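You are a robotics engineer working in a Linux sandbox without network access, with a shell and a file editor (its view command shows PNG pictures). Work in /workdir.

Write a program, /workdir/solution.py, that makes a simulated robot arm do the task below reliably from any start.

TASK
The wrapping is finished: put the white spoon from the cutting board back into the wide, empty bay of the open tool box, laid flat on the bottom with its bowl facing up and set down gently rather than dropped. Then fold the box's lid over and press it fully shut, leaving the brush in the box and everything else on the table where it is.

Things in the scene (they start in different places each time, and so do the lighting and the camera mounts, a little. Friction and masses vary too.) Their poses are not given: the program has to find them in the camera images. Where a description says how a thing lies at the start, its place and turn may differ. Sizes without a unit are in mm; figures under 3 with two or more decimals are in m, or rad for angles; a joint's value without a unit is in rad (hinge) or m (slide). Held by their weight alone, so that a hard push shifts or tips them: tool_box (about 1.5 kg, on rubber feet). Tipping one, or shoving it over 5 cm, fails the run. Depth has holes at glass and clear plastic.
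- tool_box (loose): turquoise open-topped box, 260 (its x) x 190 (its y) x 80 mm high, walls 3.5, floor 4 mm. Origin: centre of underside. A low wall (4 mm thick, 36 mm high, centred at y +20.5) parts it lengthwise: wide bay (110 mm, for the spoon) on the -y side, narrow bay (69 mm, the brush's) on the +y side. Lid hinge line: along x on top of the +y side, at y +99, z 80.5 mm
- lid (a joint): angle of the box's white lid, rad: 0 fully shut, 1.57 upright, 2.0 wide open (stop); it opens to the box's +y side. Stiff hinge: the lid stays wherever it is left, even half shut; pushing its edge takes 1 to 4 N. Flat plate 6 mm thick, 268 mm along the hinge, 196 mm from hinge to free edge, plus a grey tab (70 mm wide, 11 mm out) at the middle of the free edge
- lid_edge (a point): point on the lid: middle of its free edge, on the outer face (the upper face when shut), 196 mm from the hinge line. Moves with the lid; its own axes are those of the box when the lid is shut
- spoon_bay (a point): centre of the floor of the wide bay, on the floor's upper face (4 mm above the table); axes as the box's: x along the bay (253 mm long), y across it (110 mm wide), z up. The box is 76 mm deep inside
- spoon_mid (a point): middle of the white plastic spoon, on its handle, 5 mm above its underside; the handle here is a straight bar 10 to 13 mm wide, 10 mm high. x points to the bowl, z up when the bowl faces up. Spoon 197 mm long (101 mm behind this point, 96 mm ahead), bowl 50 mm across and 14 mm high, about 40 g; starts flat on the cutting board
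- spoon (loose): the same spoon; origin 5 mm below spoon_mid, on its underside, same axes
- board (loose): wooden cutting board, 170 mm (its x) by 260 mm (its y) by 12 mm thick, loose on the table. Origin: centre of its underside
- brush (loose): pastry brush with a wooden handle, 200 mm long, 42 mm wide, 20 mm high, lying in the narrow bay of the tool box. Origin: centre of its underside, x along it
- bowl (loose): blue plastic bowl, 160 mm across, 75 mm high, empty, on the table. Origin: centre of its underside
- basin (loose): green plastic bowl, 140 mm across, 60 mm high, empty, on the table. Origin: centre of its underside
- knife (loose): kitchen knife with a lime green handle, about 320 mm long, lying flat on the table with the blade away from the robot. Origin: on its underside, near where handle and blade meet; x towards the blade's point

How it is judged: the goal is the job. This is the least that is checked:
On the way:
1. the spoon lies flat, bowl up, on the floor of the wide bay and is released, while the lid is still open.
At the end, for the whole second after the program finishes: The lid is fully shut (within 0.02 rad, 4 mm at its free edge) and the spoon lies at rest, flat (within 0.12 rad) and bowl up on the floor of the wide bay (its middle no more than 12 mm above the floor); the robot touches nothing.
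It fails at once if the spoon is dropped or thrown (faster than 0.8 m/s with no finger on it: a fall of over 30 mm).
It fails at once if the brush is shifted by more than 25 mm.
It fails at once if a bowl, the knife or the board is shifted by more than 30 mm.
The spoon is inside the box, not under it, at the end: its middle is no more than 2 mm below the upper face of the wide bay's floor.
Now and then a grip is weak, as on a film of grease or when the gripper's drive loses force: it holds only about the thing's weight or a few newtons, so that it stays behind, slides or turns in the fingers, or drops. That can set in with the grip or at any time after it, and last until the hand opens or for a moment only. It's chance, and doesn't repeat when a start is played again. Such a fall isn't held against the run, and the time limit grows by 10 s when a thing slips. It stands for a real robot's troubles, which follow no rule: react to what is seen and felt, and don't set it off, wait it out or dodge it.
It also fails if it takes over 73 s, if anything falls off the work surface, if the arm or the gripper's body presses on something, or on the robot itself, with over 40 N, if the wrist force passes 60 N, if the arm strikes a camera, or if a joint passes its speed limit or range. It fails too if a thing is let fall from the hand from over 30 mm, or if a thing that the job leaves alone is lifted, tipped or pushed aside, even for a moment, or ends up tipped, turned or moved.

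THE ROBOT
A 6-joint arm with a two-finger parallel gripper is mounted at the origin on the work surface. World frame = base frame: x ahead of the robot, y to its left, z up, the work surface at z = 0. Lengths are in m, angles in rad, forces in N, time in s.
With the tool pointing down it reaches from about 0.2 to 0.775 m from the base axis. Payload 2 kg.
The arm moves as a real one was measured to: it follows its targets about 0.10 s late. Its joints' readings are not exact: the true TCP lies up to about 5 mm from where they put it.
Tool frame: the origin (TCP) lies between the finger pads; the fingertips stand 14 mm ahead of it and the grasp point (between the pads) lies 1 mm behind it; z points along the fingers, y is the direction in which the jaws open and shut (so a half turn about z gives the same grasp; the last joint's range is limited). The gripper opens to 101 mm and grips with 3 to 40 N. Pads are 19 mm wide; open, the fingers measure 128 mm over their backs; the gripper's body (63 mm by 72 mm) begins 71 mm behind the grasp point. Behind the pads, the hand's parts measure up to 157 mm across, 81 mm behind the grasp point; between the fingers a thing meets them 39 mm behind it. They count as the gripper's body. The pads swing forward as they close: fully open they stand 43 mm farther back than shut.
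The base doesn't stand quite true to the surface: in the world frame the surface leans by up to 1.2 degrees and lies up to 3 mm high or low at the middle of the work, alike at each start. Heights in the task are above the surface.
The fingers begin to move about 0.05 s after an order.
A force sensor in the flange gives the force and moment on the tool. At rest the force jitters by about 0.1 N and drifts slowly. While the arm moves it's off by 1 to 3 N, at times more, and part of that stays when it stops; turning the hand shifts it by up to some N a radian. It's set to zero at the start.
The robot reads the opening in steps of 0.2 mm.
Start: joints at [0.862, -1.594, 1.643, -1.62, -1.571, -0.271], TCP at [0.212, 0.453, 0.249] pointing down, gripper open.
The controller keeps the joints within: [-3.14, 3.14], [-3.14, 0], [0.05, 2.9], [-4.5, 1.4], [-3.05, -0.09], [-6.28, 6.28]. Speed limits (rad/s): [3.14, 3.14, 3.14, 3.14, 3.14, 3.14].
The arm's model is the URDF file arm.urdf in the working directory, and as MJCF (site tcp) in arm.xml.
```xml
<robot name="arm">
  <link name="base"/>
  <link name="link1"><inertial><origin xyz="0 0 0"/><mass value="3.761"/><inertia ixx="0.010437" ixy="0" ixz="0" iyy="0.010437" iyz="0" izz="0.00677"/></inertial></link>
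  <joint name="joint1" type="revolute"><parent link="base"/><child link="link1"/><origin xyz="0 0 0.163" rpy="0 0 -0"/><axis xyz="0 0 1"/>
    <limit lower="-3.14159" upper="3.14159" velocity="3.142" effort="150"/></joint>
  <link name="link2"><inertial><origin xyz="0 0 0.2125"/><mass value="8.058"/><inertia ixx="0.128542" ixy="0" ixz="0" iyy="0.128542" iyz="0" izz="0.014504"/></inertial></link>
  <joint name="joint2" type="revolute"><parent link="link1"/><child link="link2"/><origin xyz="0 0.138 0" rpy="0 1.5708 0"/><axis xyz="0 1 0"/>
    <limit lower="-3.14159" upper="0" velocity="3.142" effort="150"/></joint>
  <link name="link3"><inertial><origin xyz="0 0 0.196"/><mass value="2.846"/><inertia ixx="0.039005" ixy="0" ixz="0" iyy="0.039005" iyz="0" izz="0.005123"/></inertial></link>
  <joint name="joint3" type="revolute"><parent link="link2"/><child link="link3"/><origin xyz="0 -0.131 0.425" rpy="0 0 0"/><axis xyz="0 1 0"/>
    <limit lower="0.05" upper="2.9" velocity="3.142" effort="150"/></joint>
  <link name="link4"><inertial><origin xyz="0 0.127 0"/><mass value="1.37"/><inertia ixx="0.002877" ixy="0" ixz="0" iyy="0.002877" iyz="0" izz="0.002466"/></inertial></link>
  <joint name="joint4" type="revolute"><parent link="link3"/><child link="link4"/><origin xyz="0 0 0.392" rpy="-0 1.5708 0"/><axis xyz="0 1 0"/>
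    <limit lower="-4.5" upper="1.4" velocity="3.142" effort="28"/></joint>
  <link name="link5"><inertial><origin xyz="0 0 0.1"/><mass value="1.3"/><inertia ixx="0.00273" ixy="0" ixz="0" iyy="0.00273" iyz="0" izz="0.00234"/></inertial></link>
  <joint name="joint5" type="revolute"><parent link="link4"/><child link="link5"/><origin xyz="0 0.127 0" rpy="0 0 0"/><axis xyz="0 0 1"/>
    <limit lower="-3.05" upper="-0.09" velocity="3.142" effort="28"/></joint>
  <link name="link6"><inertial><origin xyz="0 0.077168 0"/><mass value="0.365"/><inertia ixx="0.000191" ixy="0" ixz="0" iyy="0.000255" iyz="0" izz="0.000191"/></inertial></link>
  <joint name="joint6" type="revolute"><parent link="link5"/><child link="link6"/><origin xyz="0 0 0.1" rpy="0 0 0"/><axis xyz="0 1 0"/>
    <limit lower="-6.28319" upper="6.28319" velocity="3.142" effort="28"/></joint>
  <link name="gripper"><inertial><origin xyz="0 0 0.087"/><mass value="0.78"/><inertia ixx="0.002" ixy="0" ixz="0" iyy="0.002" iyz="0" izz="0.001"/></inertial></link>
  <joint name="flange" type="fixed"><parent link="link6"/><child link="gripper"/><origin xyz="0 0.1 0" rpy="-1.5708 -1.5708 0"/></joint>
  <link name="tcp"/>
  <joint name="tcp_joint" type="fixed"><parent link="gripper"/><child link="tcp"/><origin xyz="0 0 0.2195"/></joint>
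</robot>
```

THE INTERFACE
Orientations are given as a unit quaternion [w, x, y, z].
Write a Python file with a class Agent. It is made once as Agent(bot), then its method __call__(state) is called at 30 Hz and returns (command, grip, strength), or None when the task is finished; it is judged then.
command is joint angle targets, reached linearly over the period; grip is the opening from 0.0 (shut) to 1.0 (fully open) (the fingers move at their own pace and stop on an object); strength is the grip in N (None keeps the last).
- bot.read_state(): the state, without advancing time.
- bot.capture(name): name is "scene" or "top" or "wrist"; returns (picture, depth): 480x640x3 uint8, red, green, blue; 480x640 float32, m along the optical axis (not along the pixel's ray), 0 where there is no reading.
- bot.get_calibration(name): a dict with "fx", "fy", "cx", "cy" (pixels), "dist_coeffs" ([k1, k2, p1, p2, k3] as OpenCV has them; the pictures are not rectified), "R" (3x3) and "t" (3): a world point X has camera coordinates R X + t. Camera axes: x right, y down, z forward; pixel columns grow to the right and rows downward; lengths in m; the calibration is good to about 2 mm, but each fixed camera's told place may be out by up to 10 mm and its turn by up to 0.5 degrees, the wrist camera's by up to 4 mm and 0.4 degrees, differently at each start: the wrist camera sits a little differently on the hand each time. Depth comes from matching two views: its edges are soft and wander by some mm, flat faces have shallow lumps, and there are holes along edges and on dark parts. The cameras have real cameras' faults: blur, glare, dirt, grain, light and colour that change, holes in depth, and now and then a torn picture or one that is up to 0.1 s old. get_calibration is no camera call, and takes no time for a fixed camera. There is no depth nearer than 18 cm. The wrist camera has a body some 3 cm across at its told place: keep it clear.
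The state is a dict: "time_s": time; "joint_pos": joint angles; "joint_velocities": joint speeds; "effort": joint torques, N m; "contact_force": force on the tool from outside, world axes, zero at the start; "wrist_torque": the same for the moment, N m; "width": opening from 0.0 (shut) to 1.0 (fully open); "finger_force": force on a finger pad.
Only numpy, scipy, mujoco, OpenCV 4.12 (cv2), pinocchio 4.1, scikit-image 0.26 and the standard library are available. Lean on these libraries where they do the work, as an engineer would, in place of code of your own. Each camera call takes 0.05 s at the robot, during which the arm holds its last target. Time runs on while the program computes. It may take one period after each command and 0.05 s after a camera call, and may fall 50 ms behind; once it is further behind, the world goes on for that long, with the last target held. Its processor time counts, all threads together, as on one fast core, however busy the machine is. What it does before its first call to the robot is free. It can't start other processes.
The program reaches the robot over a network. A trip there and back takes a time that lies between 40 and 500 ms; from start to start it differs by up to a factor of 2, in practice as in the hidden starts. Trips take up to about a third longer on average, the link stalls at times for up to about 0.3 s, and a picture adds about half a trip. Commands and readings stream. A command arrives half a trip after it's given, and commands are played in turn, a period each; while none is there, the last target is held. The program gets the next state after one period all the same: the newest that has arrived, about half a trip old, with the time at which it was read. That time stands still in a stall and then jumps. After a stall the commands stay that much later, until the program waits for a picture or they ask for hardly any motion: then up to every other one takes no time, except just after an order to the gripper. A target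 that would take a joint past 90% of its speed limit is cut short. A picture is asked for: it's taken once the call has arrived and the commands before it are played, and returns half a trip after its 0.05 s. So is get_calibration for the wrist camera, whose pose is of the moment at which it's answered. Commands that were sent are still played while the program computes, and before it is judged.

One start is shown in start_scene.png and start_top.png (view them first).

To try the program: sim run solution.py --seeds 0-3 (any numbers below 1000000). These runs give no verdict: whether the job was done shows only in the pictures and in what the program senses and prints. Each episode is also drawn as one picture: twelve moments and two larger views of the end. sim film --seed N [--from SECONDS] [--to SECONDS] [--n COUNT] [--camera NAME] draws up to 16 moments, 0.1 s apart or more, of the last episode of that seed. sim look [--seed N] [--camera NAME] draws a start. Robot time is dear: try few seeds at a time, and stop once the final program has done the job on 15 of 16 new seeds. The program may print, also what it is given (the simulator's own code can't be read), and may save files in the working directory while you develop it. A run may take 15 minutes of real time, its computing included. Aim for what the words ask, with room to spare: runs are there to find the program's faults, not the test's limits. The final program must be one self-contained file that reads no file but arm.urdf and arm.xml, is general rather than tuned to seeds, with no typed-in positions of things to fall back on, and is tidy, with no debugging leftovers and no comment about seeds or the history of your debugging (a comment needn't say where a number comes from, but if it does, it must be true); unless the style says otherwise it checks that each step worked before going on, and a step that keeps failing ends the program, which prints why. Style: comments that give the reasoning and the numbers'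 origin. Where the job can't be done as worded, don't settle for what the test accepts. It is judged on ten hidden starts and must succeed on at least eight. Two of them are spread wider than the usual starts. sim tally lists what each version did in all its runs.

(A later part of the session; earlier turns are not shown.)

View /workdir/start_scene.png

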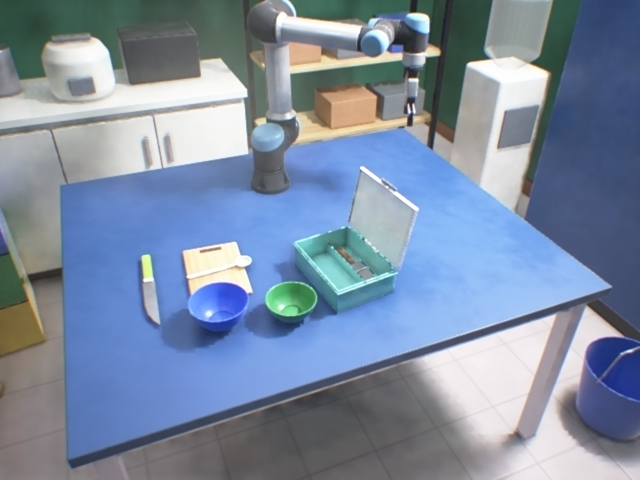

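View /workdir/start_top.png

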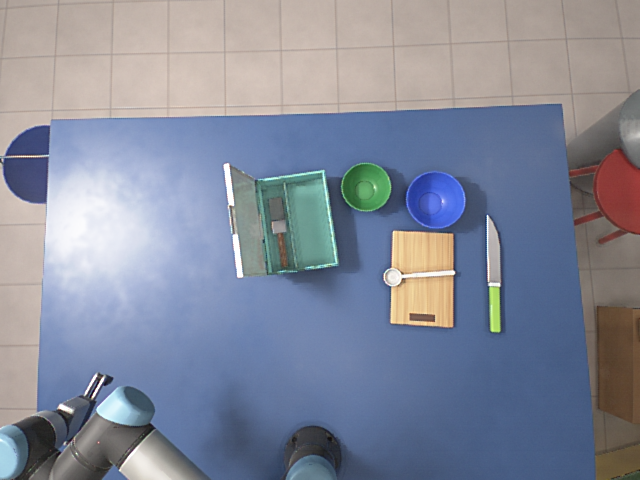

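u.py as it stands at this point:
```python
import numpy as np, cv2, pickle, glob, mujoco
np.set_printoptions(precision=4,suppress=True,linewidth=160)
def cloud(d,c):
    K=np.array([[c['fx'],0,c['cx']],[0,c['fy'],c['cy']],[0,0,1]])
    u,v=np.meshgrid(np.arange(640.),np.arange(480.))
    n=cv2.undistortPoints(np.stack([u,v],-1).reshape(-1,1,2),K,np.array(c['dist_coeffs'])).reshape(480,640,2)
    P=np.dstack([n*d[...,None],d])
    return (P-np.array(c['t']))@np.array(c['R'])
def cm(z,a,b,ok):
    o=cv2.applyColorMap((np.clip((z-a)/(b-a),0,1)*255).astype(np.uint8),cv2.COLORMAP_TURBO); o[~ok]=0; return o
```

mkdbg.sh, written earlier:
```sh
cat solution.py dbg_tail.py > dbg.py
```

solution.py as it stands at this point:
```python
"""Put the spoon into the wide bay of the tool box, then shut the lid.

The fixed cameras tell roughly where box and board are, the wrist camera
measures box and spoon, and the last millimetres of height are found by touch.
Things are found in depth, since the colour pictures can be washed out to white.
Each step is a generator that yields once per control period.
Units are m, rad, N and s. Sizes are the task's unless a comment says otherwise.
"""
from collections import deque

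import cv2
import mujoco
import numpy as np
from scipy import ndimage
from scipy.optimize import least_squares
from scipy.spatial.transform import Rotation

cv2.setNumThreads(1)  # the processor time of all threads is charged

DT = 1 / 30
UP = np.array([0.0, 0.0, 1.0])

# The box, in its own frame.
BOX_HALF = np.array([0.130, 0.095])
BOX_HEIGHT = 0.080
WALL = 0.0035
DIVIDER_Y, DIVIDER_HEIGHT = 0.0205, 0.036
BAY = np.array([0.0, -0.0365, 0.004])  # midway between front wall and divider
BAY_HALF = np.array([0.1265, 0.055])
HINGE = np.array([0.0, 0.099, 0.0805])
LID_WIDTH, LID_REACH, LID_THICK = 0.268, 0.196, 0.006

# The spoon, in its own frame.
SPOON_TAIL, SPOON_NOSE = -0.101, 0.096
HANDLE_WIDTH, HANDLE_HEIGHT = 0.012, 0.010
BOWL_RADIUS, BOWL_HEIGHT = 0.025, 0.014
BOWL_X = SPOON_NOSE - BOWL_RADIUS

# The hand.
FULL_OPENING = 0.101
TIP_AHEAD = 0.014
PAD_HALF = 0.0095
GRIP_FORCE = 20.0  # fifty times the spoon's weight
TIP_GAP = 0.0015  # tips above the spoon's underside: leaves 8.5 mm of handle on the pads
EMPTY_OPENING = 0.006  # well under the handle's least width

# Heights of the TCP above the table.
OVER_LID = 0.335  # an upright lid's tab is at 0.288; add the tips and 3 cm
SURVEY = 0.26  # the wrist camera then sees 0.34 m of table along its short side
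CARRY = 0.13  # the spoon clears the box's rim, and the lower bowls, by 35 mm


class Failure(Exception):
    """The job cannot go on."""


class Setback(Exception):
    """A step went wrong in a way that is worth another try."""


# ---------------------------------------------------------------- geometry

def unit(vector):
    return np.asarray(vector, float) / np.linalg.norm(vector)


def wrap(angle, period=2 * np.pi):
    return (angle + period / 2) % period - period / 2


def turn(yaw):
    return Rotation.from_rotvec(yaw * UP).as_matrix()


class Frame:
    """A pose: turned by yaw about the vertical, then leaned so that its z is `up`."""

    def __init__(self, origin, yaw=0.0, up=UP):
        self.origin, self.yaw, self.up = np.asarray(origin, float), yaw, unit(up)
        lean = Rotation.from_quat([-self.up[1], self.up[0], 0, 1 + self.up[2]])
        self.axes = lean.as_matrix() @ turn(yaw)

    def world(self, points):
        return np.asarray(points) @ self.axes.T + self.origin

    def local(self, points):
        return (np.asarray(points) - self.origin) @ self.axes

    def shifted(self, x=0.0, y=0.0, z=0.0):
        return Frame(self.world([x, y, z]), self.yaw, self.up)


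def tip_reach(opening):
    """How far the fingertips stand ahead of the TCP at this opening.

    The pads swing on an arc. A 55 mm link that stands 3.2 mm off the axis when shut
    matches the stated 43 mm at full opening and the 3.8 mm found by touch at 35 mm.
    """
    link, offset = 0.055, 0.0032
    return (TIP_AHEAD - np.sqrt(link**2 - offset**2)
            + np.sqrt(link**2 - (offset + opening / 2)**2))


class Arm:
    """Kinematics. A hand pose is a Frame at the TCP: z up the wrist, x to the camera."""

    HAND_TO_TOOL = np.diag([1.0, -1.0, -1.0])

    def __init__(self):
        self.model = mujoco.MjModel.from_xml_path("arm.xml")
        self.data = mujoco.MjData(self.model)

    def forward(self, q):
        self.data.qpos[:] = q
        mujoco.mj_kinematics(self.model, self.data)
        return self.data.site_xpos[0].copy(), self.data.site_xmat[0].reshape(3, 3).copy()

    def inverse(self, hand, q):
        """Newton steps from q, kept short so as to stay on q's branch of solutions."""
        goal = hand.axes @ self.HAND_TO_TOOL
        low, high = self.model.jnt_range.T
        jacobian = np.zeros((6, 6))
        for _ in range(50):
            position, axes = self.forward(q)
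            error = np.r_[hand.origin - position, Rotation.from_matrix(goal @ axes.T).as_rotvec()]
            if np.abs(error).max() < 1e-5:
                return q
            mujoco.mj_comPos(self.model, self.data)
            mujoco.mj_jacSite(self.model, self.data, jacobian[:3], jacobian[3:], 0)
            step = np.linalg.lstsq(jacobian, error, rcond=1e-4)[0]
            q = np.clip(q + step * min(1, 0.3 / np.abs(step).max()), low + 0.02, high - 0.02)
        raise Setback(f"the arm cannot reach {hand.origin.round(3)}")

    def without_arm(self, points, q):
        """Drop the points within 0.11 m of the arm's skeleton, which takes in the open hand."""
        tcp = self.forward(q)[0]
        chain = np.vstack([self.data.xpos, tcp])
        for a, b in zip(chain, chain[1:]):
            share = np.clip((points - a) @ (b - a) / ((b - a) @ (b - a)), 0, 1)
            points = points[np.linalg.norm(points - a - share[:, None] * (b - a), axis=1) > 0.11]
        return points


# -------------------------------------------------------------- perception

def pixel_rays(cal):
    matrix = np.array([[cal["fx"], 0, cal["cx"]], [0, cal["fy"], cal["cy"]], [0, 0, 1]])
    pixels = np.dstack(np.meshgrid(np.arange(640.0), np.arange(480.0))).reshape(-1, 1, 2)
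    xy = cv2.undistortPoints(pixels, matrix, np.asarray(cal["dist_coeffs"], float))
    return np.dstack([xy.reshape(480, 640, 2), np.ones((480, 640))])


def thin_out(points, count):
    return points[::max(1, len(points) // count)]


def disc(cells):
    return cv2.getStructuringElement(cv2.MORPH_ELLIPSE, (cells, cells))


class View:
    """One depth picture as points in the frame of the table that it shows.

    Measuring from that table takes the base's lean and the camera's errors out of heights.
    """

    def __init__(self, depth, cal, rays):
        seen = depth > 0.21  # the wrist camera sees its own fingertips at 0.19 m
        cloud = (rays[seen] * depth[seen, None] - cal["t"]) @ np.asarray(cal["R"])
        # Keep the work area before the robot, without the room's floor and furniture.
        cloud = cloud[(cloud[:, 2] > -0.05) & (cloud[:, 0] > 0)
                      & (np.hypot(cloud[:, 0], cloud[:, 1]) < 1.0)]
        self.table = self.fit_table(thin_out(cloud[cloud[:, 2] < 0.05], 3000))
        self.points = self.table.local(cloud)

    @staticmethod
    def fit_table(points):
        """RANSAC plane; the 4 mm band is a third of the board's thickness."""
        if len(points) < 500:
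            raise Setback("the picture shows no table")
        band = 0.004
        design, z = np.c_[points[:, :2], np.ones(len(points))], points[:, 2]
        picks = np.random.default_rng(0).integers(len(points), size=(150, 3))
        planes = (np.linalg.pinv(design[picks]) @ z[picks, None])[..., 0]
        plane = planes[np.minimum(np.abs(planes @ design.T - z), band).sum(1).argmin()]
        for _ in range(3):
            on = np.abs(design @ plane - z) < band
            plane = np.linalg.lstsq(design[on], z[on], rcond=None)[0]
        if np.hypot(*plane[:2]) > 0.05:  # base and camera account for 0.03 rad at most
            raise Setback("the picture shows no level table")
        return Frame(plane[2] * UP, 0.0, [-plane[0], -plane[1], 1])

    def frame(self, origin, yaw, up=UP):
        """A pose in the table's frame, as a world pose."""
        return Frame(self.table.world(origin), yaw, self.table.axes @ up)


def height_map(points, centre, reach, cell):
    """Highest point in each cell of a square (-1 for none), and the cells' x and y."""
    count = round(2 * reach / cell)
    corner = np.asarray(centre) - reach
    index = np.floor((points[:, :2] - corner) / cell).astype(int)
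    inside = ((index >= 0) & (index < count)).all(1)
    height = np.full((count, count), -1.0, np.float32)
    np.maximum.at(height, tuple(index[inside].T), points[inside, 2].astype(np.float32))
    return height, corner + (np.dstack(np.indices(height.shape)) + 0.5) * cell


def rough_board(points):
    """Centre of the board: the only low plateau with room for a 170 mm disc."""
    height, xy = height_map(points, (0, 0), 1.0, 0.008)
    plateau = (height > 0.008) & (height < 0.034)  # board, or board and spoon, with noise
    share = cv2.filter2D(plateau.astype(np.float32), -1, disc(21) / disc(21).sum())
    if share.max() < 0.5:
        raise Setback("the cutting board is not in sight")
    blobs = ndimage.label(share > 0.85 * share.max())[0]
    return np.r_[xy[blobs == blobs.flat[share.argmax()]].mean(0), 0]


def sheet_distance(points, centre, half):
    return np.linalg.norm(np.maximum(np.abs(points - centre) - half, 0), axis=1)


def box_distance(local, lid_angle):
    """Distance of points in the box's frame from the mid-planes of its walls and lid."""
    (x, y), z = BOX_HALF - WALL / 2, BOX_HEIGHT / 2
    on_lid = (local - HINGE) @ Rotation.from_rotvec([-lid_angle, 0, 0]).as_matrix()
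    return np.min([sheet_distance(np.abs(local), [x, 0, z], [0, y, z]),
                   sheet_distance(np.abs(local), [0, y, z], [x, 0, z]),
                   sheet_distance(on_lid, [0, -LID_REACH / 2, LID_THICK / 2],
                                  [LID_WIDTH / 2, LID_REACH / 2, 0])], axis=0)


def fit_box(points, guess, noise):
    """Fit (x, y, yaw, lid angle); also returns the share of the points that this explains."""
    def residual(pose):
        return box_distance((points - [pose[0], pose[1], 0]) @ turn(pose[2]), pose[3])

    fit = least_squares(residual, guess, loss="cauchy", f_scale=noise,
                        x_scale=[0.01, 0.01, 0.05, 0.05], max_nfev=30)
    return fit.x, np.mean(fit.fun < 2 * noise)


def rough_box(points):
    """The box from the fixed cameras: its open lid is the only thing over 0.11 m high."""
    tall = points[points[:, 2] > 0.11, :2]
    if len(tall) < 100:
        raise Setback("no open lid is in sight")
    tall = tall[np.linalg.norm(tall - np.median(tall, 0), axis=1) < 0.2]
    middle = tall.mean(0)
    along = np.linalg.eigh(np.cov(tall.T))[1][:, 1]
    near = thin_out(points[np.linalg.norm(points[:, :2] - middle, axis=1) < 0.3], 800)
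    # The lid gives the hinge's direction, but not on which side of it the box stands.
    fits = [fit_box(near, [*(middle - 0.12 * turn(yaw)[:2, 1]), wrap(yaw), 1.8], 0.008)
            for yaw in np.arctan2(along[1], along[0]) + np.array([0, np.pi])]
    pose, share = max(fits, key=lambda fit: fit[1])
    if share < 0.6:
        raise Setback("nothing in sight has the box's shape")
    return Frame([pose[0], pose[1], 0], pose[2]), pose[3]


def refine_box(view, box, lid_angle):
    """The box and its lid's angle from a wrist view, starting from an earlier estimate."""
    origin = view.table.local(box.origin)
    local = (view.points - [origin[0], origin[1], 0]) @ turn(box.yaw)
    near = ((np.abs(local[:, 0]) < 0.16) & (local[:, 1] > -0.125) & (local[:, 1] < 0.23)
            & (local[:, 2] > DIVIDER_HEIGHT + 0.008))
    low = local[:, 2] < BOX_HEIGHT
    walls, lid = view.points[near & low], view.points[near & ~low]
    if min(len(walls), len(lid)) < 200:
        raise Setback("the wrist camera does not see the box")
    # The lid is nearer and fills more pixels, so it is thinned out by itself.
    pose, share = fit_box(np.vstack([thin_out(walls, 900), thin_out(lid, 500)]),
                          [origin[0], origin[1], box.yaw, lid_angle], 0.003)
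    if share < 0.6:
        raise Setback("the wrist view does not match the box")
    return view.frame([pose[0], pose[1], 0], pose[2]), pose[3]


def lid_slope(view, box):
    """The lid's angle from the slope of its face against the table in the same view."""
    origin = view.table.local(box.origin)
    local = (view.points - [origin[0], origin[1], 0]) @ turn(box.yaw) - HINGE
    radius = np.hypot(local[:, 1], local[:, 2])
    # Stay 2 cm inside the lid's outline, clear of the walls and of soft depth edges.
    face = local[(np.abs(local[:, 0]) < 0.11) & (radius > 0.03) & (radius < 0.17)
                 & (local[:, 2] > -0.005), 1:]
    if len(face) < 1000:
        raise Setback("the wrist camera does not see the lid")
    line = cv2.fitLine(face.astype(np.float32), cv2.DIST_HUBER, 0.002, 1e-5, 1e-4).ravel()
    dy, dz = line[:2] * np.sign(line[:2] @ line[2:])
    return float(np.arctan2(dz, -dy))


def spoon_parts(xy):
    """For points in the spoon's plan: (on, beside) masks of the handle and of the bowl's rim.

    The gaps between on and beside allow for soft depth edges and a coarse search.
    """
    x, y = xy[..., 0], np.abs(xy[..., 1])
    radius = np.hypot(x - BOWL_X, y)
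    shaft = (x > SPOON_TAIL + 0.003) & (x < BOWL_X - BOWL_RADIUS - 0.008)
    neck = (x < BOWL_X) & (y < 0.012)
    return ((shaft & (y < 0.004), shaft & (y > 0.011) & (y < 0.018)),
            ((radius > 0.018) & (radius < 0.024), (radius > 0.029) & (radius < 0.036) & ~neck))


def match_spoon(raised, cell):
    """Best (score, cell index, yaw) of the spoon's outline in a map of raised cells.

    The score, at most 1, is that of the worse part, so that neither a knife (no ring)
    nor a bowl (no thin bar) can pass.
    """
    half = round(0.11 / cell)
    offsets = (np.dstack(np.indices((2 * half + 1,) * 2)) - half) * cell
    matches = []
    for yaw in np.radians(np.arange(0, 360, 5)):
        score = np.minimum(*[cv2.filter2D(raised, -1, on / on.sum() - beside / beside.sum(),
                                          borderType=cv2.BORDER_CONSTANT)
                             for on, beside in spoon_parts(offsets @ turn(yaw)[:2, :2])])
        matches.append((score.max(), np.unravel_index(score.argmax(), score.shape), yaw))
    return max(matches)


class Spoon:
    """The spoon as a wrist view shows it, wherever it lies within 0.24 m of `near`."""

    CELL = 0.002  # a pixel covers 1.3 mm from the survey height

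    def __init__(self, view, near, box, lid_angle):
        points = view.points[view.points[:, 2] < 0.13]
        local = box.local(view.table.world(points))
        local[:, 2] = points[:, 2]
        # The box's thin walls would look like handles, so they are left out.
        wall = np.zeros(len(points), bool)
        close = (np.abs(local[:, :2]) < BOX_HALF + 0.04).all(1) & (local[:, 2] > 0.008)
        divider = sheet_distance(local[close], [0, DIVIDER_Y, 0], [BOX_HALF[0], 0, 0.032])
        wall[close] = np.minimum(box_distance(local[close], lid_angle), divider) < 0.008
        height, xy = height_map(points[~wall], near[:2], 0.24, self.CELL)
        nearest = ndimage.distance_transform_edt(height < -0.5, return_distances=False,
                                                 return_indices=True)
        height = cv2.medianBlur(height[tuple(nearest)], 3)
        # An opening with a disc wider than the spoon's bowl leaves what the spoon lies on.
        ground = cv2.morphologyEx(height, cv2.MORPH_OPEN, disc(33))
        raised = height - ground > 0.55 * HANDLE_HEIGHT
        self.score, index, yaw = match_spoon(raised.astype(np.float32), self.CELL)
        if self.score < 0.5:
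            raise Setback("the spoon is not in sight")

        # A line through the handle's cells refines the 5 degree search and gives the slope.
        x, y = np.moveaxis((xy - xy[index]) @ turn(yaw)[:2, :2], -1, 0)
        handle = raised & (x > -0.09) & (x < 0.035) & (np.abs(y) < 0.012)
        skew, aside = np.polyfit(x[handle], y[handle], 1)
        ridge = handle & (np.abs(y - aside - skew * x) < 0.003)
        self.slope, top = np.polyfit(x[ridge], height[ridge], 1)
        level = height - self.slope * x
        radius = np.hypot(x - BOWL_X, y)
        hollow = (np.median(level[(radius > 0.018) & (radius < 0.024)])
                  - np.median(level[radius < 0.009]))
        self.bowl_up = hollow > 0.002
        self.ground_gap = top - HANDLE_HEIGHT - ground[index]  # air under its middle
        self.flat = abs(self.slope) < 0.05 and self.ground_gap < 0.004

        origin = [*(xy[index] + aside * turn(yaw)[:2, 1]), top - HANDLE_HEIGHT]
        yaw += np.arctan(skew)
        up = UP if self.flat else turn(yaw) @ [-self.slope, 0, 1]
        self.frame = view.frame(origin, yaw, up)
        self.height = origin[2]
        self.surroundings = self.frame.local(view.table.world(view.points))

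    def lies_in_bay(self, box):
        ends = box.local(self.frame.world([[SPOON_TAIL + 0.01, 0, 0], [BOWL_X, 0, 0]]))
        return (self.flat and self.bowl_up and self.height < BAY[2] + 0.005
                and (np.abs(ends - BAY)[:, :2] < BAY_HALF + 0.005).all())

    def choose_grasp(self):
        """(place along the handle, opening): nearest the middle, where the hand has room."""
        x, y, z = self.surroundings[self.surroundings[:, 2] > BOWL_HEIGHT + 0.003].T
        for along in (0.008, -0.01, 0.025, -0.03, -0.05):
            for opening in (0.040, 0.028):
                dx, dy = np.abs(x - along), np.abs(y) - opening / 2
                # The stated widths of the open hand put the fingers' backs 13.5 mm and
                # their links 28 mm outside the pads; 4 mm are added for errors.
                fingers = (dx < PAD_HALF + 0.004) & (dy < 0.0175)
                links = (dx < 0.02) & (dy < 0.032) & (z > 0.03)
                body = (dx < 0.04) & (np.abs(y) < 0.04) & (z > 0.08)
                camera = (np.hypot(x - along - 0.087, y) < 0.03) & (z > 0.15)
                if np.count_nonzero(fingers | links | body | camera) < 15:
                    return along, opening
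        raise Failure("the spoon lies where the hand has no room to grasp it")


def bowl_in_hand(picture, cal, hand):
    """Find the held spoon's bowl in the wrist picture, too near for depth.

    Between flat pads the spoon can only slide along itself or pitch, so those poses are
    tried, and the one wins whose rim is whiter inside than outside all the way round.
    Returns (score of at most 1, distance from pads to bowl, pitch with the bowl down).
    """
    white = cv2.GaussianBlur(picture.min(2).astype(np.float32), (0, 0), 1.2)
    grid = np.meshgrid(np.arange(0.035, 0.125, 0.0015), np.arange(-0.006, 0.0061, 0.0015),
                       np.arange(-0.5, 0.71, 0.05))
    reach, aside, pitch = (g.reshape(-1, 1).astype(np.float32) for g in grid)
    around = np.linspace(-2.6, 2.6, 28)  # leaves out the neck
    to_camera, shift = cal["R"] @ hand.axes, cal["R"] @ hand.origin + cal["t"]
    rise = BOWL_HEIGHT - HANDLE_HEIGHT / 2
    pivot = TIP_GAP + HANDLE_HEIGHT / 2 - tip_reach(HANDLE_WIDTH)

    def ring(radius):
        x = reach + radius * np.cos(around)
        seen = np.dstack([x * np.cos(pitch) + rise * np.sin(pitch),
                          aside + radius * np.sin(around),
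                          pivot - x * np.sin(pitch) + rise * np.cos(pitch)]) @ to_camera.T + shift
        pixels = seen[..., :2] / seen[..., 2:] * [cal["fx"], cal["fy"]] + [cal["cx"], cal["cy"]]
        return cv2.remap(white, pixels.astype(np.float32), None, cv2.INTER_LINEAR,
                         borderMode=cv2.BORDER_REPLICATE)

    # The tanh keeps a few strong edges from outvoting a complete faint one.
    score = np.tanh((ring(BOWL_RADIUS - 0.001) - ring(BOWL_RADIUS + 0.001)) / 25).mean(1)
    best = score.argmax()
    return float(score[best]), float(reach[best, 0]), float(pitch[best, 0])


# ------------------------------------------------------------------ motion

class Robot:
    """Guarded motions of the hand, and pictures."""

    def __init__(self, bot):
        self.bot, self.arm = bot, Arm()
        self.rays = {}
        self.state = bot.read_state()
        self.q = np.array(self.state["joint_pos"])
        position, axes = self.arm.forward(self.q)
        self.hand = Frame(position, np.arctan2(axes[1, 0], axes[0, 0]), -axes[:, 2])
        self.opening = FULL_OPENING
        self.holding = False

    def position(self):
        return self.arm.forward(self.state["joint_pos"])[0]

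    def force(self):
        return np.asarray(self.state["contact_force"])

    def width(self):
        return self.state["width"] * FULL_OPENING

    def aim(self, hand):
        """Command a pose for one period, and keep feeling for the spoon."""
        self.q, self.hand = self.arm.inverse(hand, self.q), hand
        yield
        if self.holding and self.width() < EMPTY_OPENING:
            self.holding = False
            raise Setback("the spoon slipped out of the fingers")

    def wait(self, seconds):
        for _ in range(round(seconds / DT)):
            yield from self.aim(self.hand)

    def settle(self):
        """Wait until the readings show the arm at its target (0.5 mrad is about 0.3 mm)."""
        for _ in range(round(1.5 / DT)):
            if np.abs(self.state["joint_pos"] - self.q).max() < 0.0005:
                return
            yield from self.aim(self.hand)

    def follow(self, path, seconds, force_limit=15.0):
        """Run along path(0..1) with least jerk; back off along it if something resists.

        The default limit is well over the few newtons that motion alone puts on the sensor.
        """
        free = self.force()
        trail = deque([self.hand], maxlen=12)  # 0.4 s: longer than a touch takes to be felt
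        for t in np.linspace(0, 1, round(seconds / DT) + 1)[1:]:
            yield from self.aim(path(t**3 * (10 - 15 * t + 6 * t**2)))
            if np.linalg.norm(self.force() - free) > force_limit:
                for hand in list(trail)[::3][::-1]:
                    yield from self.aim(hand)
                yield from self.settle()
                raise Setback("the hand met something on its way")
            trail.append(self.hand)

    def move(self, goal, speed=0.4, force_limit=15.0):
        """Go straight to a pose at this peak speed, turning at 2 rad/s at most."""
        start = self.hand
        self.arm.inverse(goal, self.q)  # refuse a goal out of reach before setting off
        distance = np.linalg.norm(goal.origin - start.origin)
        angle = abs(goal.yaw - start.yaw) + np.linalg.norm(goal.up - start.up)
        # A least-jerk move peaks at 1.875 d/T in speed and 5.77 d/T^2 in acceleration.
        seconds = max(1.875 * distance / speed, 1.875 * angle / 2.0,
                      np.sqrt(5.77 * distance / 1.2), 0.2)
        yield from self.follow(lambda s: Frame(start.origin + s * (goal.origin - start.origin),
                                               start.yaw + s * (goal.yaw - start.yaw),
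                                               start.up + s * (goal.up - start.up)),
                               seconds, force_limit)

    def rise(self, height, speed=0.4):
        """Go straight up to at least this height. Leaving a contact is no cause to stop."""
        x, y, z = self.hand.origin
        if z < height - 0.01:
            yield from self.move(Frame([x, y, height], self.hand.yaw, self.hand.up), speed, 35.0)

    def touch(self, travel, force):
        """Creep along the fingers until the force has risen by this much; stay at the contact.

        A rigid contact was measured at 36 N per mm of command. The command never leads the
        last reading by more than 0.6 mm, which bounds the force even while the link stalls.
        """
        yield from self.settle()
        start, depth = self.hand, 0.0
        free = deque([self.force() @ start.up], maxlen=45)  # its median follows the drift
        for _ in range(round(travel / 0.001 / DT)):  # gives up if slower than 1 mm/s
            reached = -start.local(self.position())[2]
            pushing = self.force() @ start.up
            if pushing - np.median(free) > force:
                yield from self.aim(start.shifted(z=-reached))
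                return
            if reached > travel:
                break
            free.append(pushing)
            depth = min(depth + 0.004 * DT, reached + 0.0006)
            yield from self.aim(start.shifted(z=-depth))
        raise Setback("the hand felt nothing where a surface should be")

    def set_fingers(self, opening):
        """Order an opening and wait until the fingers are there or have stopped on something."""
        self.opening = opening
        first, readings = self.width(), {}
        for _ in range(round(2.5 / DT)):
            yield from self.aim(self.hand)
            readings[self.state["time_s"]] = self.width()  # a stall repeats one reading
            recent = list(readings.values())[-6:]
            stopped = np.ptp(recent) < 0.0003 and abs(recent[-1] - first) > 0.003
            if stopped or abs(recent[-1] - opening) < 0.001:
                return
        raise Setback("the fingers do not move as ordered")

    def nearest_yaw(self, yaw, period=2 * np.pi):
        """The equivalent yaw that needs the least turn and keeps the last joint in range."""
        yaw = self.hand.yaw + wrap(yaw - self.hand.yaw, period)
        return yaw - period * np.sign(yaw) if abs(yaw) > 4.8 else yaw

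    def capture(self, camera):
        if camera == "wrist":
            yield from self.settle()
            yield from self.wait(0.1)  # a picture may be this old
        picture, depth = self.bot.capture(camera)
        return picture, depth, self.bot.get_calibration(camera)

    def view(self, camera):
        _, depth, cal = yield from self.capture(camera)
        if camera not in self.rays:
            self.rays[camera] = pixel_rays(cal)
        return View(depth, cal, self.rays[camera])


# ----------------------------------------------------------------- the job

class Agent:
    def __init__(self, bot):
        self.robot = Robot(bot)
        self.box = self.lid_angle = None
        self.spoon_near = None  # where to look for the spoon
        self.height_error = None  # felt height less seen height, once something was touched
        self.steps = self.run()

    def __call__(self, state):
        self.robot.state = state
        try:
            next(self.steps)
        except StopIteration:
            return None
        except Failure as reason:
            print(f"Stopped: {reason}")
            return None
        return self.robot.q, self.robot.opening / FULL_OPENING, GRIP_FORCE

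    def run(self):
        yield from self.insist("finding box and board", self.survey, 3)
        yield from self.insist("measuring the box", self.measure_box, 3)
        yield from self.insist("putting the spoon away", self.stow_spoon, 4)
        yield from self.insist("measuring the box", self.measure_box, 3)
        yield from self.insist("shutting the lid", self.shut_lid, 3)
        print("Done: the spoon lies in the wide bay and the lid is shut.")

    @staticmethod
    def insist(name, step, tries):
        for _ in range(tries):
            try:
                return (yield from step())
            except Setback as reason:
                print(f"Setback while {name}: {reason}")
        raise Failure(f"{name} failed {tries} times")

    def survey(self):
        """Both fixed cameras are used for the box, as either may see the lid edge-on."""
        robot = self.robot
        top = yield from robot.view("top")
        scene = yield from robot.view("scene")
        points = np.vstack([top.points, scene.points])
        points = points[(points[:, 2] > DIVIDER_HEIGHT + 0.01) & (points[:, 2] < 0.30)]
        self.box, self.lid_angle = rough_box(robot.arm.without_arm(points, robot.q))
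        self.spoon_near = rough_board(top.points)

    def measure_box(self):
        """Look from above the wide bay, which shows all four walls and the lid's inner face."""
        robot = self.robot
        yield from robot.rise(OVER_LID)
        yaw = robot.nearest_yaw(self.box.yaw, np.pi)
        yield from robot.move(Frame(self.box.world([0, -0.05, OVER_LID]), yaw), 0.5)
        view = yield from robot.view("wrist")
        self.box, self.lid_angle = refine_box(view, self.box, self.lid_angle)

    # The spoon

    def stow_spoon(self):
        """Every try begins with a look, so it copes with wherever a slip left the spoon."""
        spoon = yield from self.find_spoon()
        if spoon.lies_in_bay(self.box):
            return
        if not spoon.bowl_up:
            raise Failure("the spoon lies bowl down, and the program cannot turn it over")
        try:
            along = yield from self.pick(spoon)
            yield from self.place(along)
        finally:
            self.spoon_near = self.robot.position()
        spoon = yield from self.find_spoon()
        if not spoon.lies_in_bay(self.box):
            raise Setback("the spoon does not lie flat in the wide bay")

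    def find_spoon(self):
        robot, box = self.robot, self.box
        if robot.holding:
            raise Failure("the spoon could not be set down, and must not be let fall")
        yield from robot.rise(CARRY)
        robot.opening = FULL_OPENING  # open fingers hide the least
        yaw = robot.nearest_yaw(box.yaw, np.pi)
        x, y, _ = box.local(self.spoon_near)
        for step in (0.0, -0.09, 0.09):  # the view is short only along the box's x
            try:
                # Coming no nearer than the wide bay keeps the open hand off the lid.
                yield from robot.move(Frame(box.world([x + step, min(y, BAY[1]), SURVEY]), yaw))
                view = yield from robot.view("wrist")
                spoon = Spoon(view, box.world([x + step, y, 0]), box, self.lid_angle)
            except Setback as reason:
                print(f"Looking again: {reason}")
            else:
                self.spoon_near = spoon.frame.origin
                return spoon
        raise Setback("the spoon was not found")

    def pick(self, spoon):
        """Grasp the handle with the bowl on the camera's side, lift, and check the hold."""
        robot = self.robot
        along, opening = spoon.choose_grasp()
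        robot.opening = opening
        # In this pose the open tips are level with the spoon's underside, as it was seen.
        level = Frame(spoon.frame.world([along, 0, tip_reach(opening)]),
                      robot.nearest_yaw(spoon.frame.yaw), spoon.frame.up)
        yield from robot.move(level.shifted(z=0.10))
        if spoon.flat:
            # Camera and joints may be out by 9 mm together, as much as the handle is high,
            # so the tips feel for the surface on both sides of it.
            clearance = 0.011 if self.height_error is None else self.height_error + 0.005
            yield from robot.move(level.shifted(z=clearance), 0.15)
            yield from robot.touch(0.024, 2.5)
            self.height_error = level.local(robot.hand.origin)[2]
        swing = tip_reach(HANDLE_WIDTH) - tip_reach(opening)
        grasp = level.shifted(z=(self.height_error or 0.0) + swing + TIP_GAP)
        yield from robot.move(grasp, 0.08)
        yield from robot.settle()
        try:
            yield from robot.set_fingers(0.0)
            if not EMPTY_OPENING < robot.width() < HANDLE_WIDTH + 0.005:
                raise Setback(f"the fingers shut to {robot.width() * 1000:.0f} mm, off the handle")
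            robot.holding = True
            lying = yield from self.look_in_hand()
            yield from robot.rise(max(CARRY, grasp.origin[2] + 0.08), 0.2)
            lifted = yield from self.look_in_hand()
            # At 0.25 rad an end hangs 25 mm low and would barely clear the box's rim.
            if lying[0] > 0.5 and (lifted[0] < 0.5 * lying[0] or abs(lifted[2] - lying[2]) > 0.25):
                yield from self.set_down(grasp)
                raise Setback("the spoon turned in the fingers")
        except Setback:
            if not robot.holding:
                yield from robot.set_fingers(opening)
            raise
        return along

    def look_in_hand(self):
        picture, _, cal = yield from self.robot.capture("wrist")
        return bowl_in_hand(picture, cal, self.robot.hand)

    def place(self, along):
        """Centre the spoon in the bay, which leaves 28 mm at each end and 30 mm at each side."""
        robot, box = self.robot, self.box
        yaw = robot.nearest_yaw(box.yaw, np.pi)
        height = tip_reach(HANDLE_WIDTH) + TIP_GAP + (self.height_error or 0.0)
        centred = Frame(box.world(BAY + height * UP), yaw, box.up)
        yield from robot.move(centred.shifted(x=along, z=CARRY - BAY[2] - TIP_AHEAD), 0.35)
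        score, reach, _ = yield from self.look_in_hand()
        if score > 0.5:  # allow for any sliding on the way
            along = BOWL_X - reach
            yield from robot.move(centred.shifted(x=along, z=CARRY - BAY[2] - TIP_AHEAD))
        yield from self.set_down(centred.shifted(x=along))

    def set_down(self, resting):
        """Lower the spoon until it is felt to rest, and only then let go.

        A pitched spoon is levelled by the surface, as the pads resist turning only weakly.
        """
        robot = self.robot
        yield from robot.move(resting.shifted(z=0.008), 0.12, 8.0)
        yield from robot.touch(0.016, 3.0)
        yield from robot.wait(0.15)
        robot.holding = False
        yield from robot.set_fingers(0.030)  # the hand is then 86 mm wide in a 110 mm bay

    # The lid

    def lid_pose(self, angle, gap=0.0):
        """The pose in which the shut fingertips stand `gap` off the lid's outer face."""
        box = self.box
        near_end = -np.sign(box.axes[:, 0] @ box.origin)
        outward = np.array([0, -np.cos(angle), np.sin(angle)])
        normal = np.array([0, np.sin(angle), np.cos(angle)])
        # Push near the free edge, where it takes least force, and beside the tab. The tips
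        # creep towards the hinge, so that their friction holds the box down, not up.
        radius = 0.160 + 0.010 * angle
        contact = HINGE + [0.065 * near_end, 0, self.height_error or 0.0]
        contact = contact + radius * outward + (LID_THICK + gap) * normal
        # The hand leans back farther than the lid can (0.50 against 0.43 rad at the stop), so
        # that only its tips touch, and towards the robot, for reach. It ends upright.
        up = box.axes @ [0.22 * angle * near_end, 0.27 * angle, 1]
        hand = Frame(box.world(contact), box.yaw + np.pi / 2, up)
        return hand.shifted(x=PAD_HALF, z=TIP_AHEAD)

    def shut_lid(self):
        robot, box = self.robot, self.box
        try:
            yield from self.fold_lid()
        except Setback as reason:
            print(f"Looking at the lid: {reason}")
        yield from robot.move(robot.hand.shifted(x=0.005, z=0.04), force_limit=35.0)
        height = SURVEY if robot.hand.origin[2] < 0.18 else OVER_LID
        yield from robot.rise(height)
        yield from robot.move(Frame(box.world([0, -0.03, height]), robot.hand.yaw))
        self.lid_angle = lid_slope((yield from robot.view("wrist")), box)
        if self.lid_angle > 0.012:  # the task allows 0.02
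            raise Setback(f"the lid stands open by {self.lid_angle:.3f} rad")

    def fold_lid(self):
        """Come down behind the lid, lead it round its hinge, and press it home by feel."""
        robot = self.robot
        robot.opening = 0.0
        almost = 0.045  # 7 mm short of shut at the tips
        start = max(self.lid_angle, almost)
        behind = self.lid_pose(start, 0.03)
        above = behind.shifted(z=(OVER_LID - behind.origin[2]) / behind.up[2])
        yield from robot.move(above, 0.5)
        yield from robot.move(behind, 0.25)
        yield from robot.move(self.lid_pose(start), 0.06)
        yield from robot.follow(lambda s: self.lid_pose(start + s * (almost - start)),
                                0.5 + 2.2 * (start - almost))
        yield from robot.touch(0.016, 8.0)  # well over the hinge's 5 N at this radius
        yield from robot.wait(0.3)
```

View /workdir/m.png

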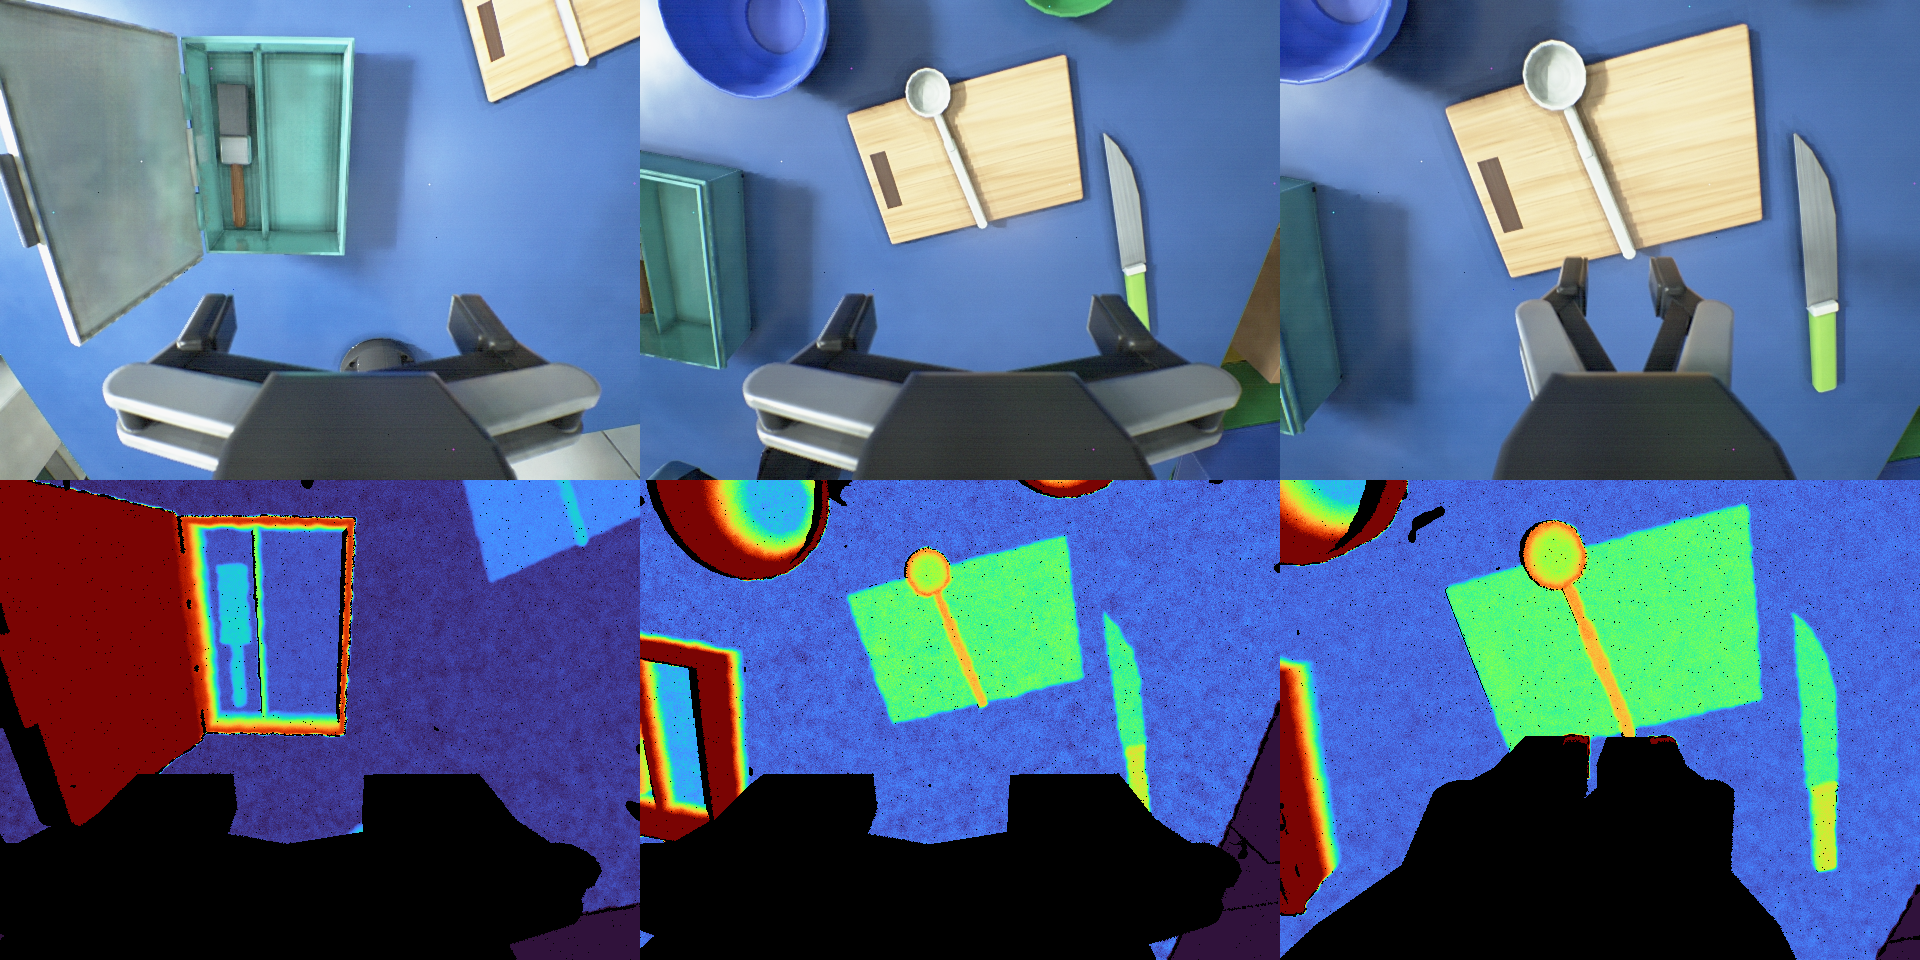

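```bash
cd /workdir; python3 - <<'E'
s=open('solution.py').read()
s=s.replace("""        height, xy = height_map(points[~wall]""","""        # So is the brush, which has much the same outline: it is pressed flat to the floor.
        brush = (close & (local[:, 1] > DIVIDER_Y) & (local[:, 2] < BAY[2] + BRUSH_HEIGHT + 0.006))
        points[brush, 2] = BAY[2]
        height, xy = height_map(points[~wall]""").replace("brush = (close","brush = close").replace("BRUSH_HEIGHT + 0.006))","BRUSH_HEIGHT + 0.006)")
s=s.replace("0.268, 0.196, 0.006\n","0.268, 0.196, 0.006\nBRUSH_HEIGHT = 0.020\n")
open('solution.py','w').write(s)
E
sh mkdbg.sh; python3 -c "
from u import *; from solution import *; import time
pics,log=pickle.load(open(glob.glob('data/p1*')[0],'rb'))
V=[View(d,c,pixel_rays(c)) for n,im,d,c,st in pics[:5]]
t=time.process_time()
b,l=refine_box(V[2],Frame([.4225,.0988,0],-.188),1.887);print(b.origin,b.yaw,l,lid_slope(V[2],b),time.process_time()-t)
for v in V[2:5]:
  t=time.process_time()
  try: s=Spoon(v,np.array([.558,-.307,0]) if v is not V[2] else b.origin,b,l);print(s.score,s.frame.origin,s.frame.yaw,s.slope,s.ground_gap,s.height,s.bowl_up,time.process_time()-t);print(s.choose_grasp())
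  except Exception as e: print(e)
P=b.local(V[2].table.world(V[2].points));im=np.zeros((960,1200,3),np.uint8)
for m,col in((np.abs(P[:,0])<.02,(0,255,0)),(np.abs(P[:,0]+.07)<.02,(0,0,255))):
  for p in P[m]:
    u,v=int((p[1]+.15)*3000),int(930-p[2]*3000)
    if 0<=u<1200 and 0<=v<960: im[v,u]=col
f=lambda p:(int((p[1]+.15)*3000),int(930-p[2]*3000))
cv2.line(im,f(HINGE),f(HINGE+.196*np.array([0,-np.cos(l),np.sin(l)])),(255,255,255))
for y in(-.0915,.0915,.0205):cv2.line(im,f([0,y,0]),f([0,y,.08]),(255,155,0))
cv2.imwrite('m.png',im)
class B:
  def read_state(s): return pics[0][4]
a=Agent(B())
for x,y,yaw,th in [(.62,.25,-.3,2),(.65,.28,-.35,2),(.65,.28,.35,2),(.38,.05,.35,2),(.38,.25,.35,2),(.38,.05,-.35,1.55)]:
  a.box=Frame([x,y,0],yaw);be=a.lid_pose(th,.03);ab=be.shifted(z=(OVER_LID-be.origin[2])/be.up[2])
  for h in (ab,be,a.lid_pose(1),a.lid_pose(0)):
    try: print(x,y,yaw,a.robot.arm.inverse(h,a.robot.q))
    except Setback as e: print(x,y,yaw,e)
"
```

View /workdir/m.png

```text
[0.432  0.0954 0.0029] -0.2042921731359902 1.8733863379320588 1.8850255012512207 0.14433136499999977
0.5765199 [0.2882 0.1144 0.045 ] 4.464654049350213 -0.043445704204563666 0.039885210028290326 0.04295296912677544 False 0.8222431500000003
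the spoon lies where the hand has no room to grasp it
0.981685 [ 0.5668 -0.2899  0.0141] 0.40182942728806387 0.01523334286970949 0.001411736066062869 0.01275116955729288 True 0.8269553850000002
(0.008, 0.04)
0.97013956 [ 0.5668 -0.2898  0.0135] 0.39878035976425785 0.013651281622979105 0.0010812970298537412 0.01307870433211414 True 0.7926793580000004
(0.008, 0.04)
0.62 0.25 -0.3 the arm cannot reach [0.594 0.546 0.335]
0.62 0.25 -0.3 the arm cannot reach [0.619 0.482 0.236]
0.62 0.25 -0.3 [ 0.4354 -1.2148  1.2664 -1.6044 -1.9055 -0.8323]
0.62 0.25 -0.3 [ 0.1543 -1.3104  1.7132 -1.9736 -1.5708 -1.1165]
0.65 0.28 -0.35 the arm cannot reach [0.638 0.576 0.335]
0.65 0.28 -0.35 the arm cannot reach [0.661 0.512 0.236]
0.65 0.28 -0.35 [ 0.4582 -1.0827  1.0693 -1.5142 -1.9032 -0.7553]
0.65 0.28 -0.35 [ 0.2022 -1.2216  1.5933 -1.9424 -1.5708 -1.0186]
0.65 0.28 0.35 [ 0.9073 -1.1921  1.1141 -1.5804 -2.1737 -1.0407]
0.65 0.28 0.35 [ 0.8029 -1.1801  1.3676 -1.9163 -2.1608 -1.1661]
0.65 0.28 0.35 [ 0.3719 -1.3563  1.5097 -1.935  -1.8333 -1.5769]
0.65 0.28 0.35 [ 0.1219 -1.1844  1.5405 -1.9269 -1.5708 -1.7989]
0.38 0.05 0.35 [ 1.1293 -1.9352  1.8235 -1.3927 -2.176  -0.7708]
0.38 0.05 0.35 [ 0.917  -2.0009  2.1513 -1.8021 -2.1745 -1.029 ]
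0.38 0.05 0.35 [-0.1432 -2.3072  2.2285 -1.8032 -1.6974 -2.0839]
0.38 0.05 0.35 [-0.4699 -1.9505  2.3095 -1.9298 -1.5708 -2.3907]
0.38 0.25 0.35 [ 1.2893 -1.4346  1.3568 -1.3187 -2.1567 -0.5787]
0.38 0.25 0.35 [ 1.1626 -1.4923  1.6955 -1.6848 -2.1734 -0.7304]
0.38 0.25 0.35 [ 0.583  -1.906   2.0083 -1.8237 -1.8714 -1.3607]
0.38 0.25 0.35 [ 0.1305 -1.8151  2.2227 -1.9784 -1.5708 -1.7903]
0.38 0.05 -0.35 [ 0.6332 -1.6029  1.4901 -1.3001 -2.0419 -0.5496]
0.38 0.05 -0.35 [ 0.5552 -1.6551  1.7267 -1.5244 -2.0527 -0.6366]
0.38 0.05 -0.35 [ 0.2009 -1.9762  2.0243 -1.665  -1.9029 -1.0276]
0.38 0.05 -0.35 [-0.3802 -2.0701  2.3708 -1.8715 -1.5708 -1.601 ]
```

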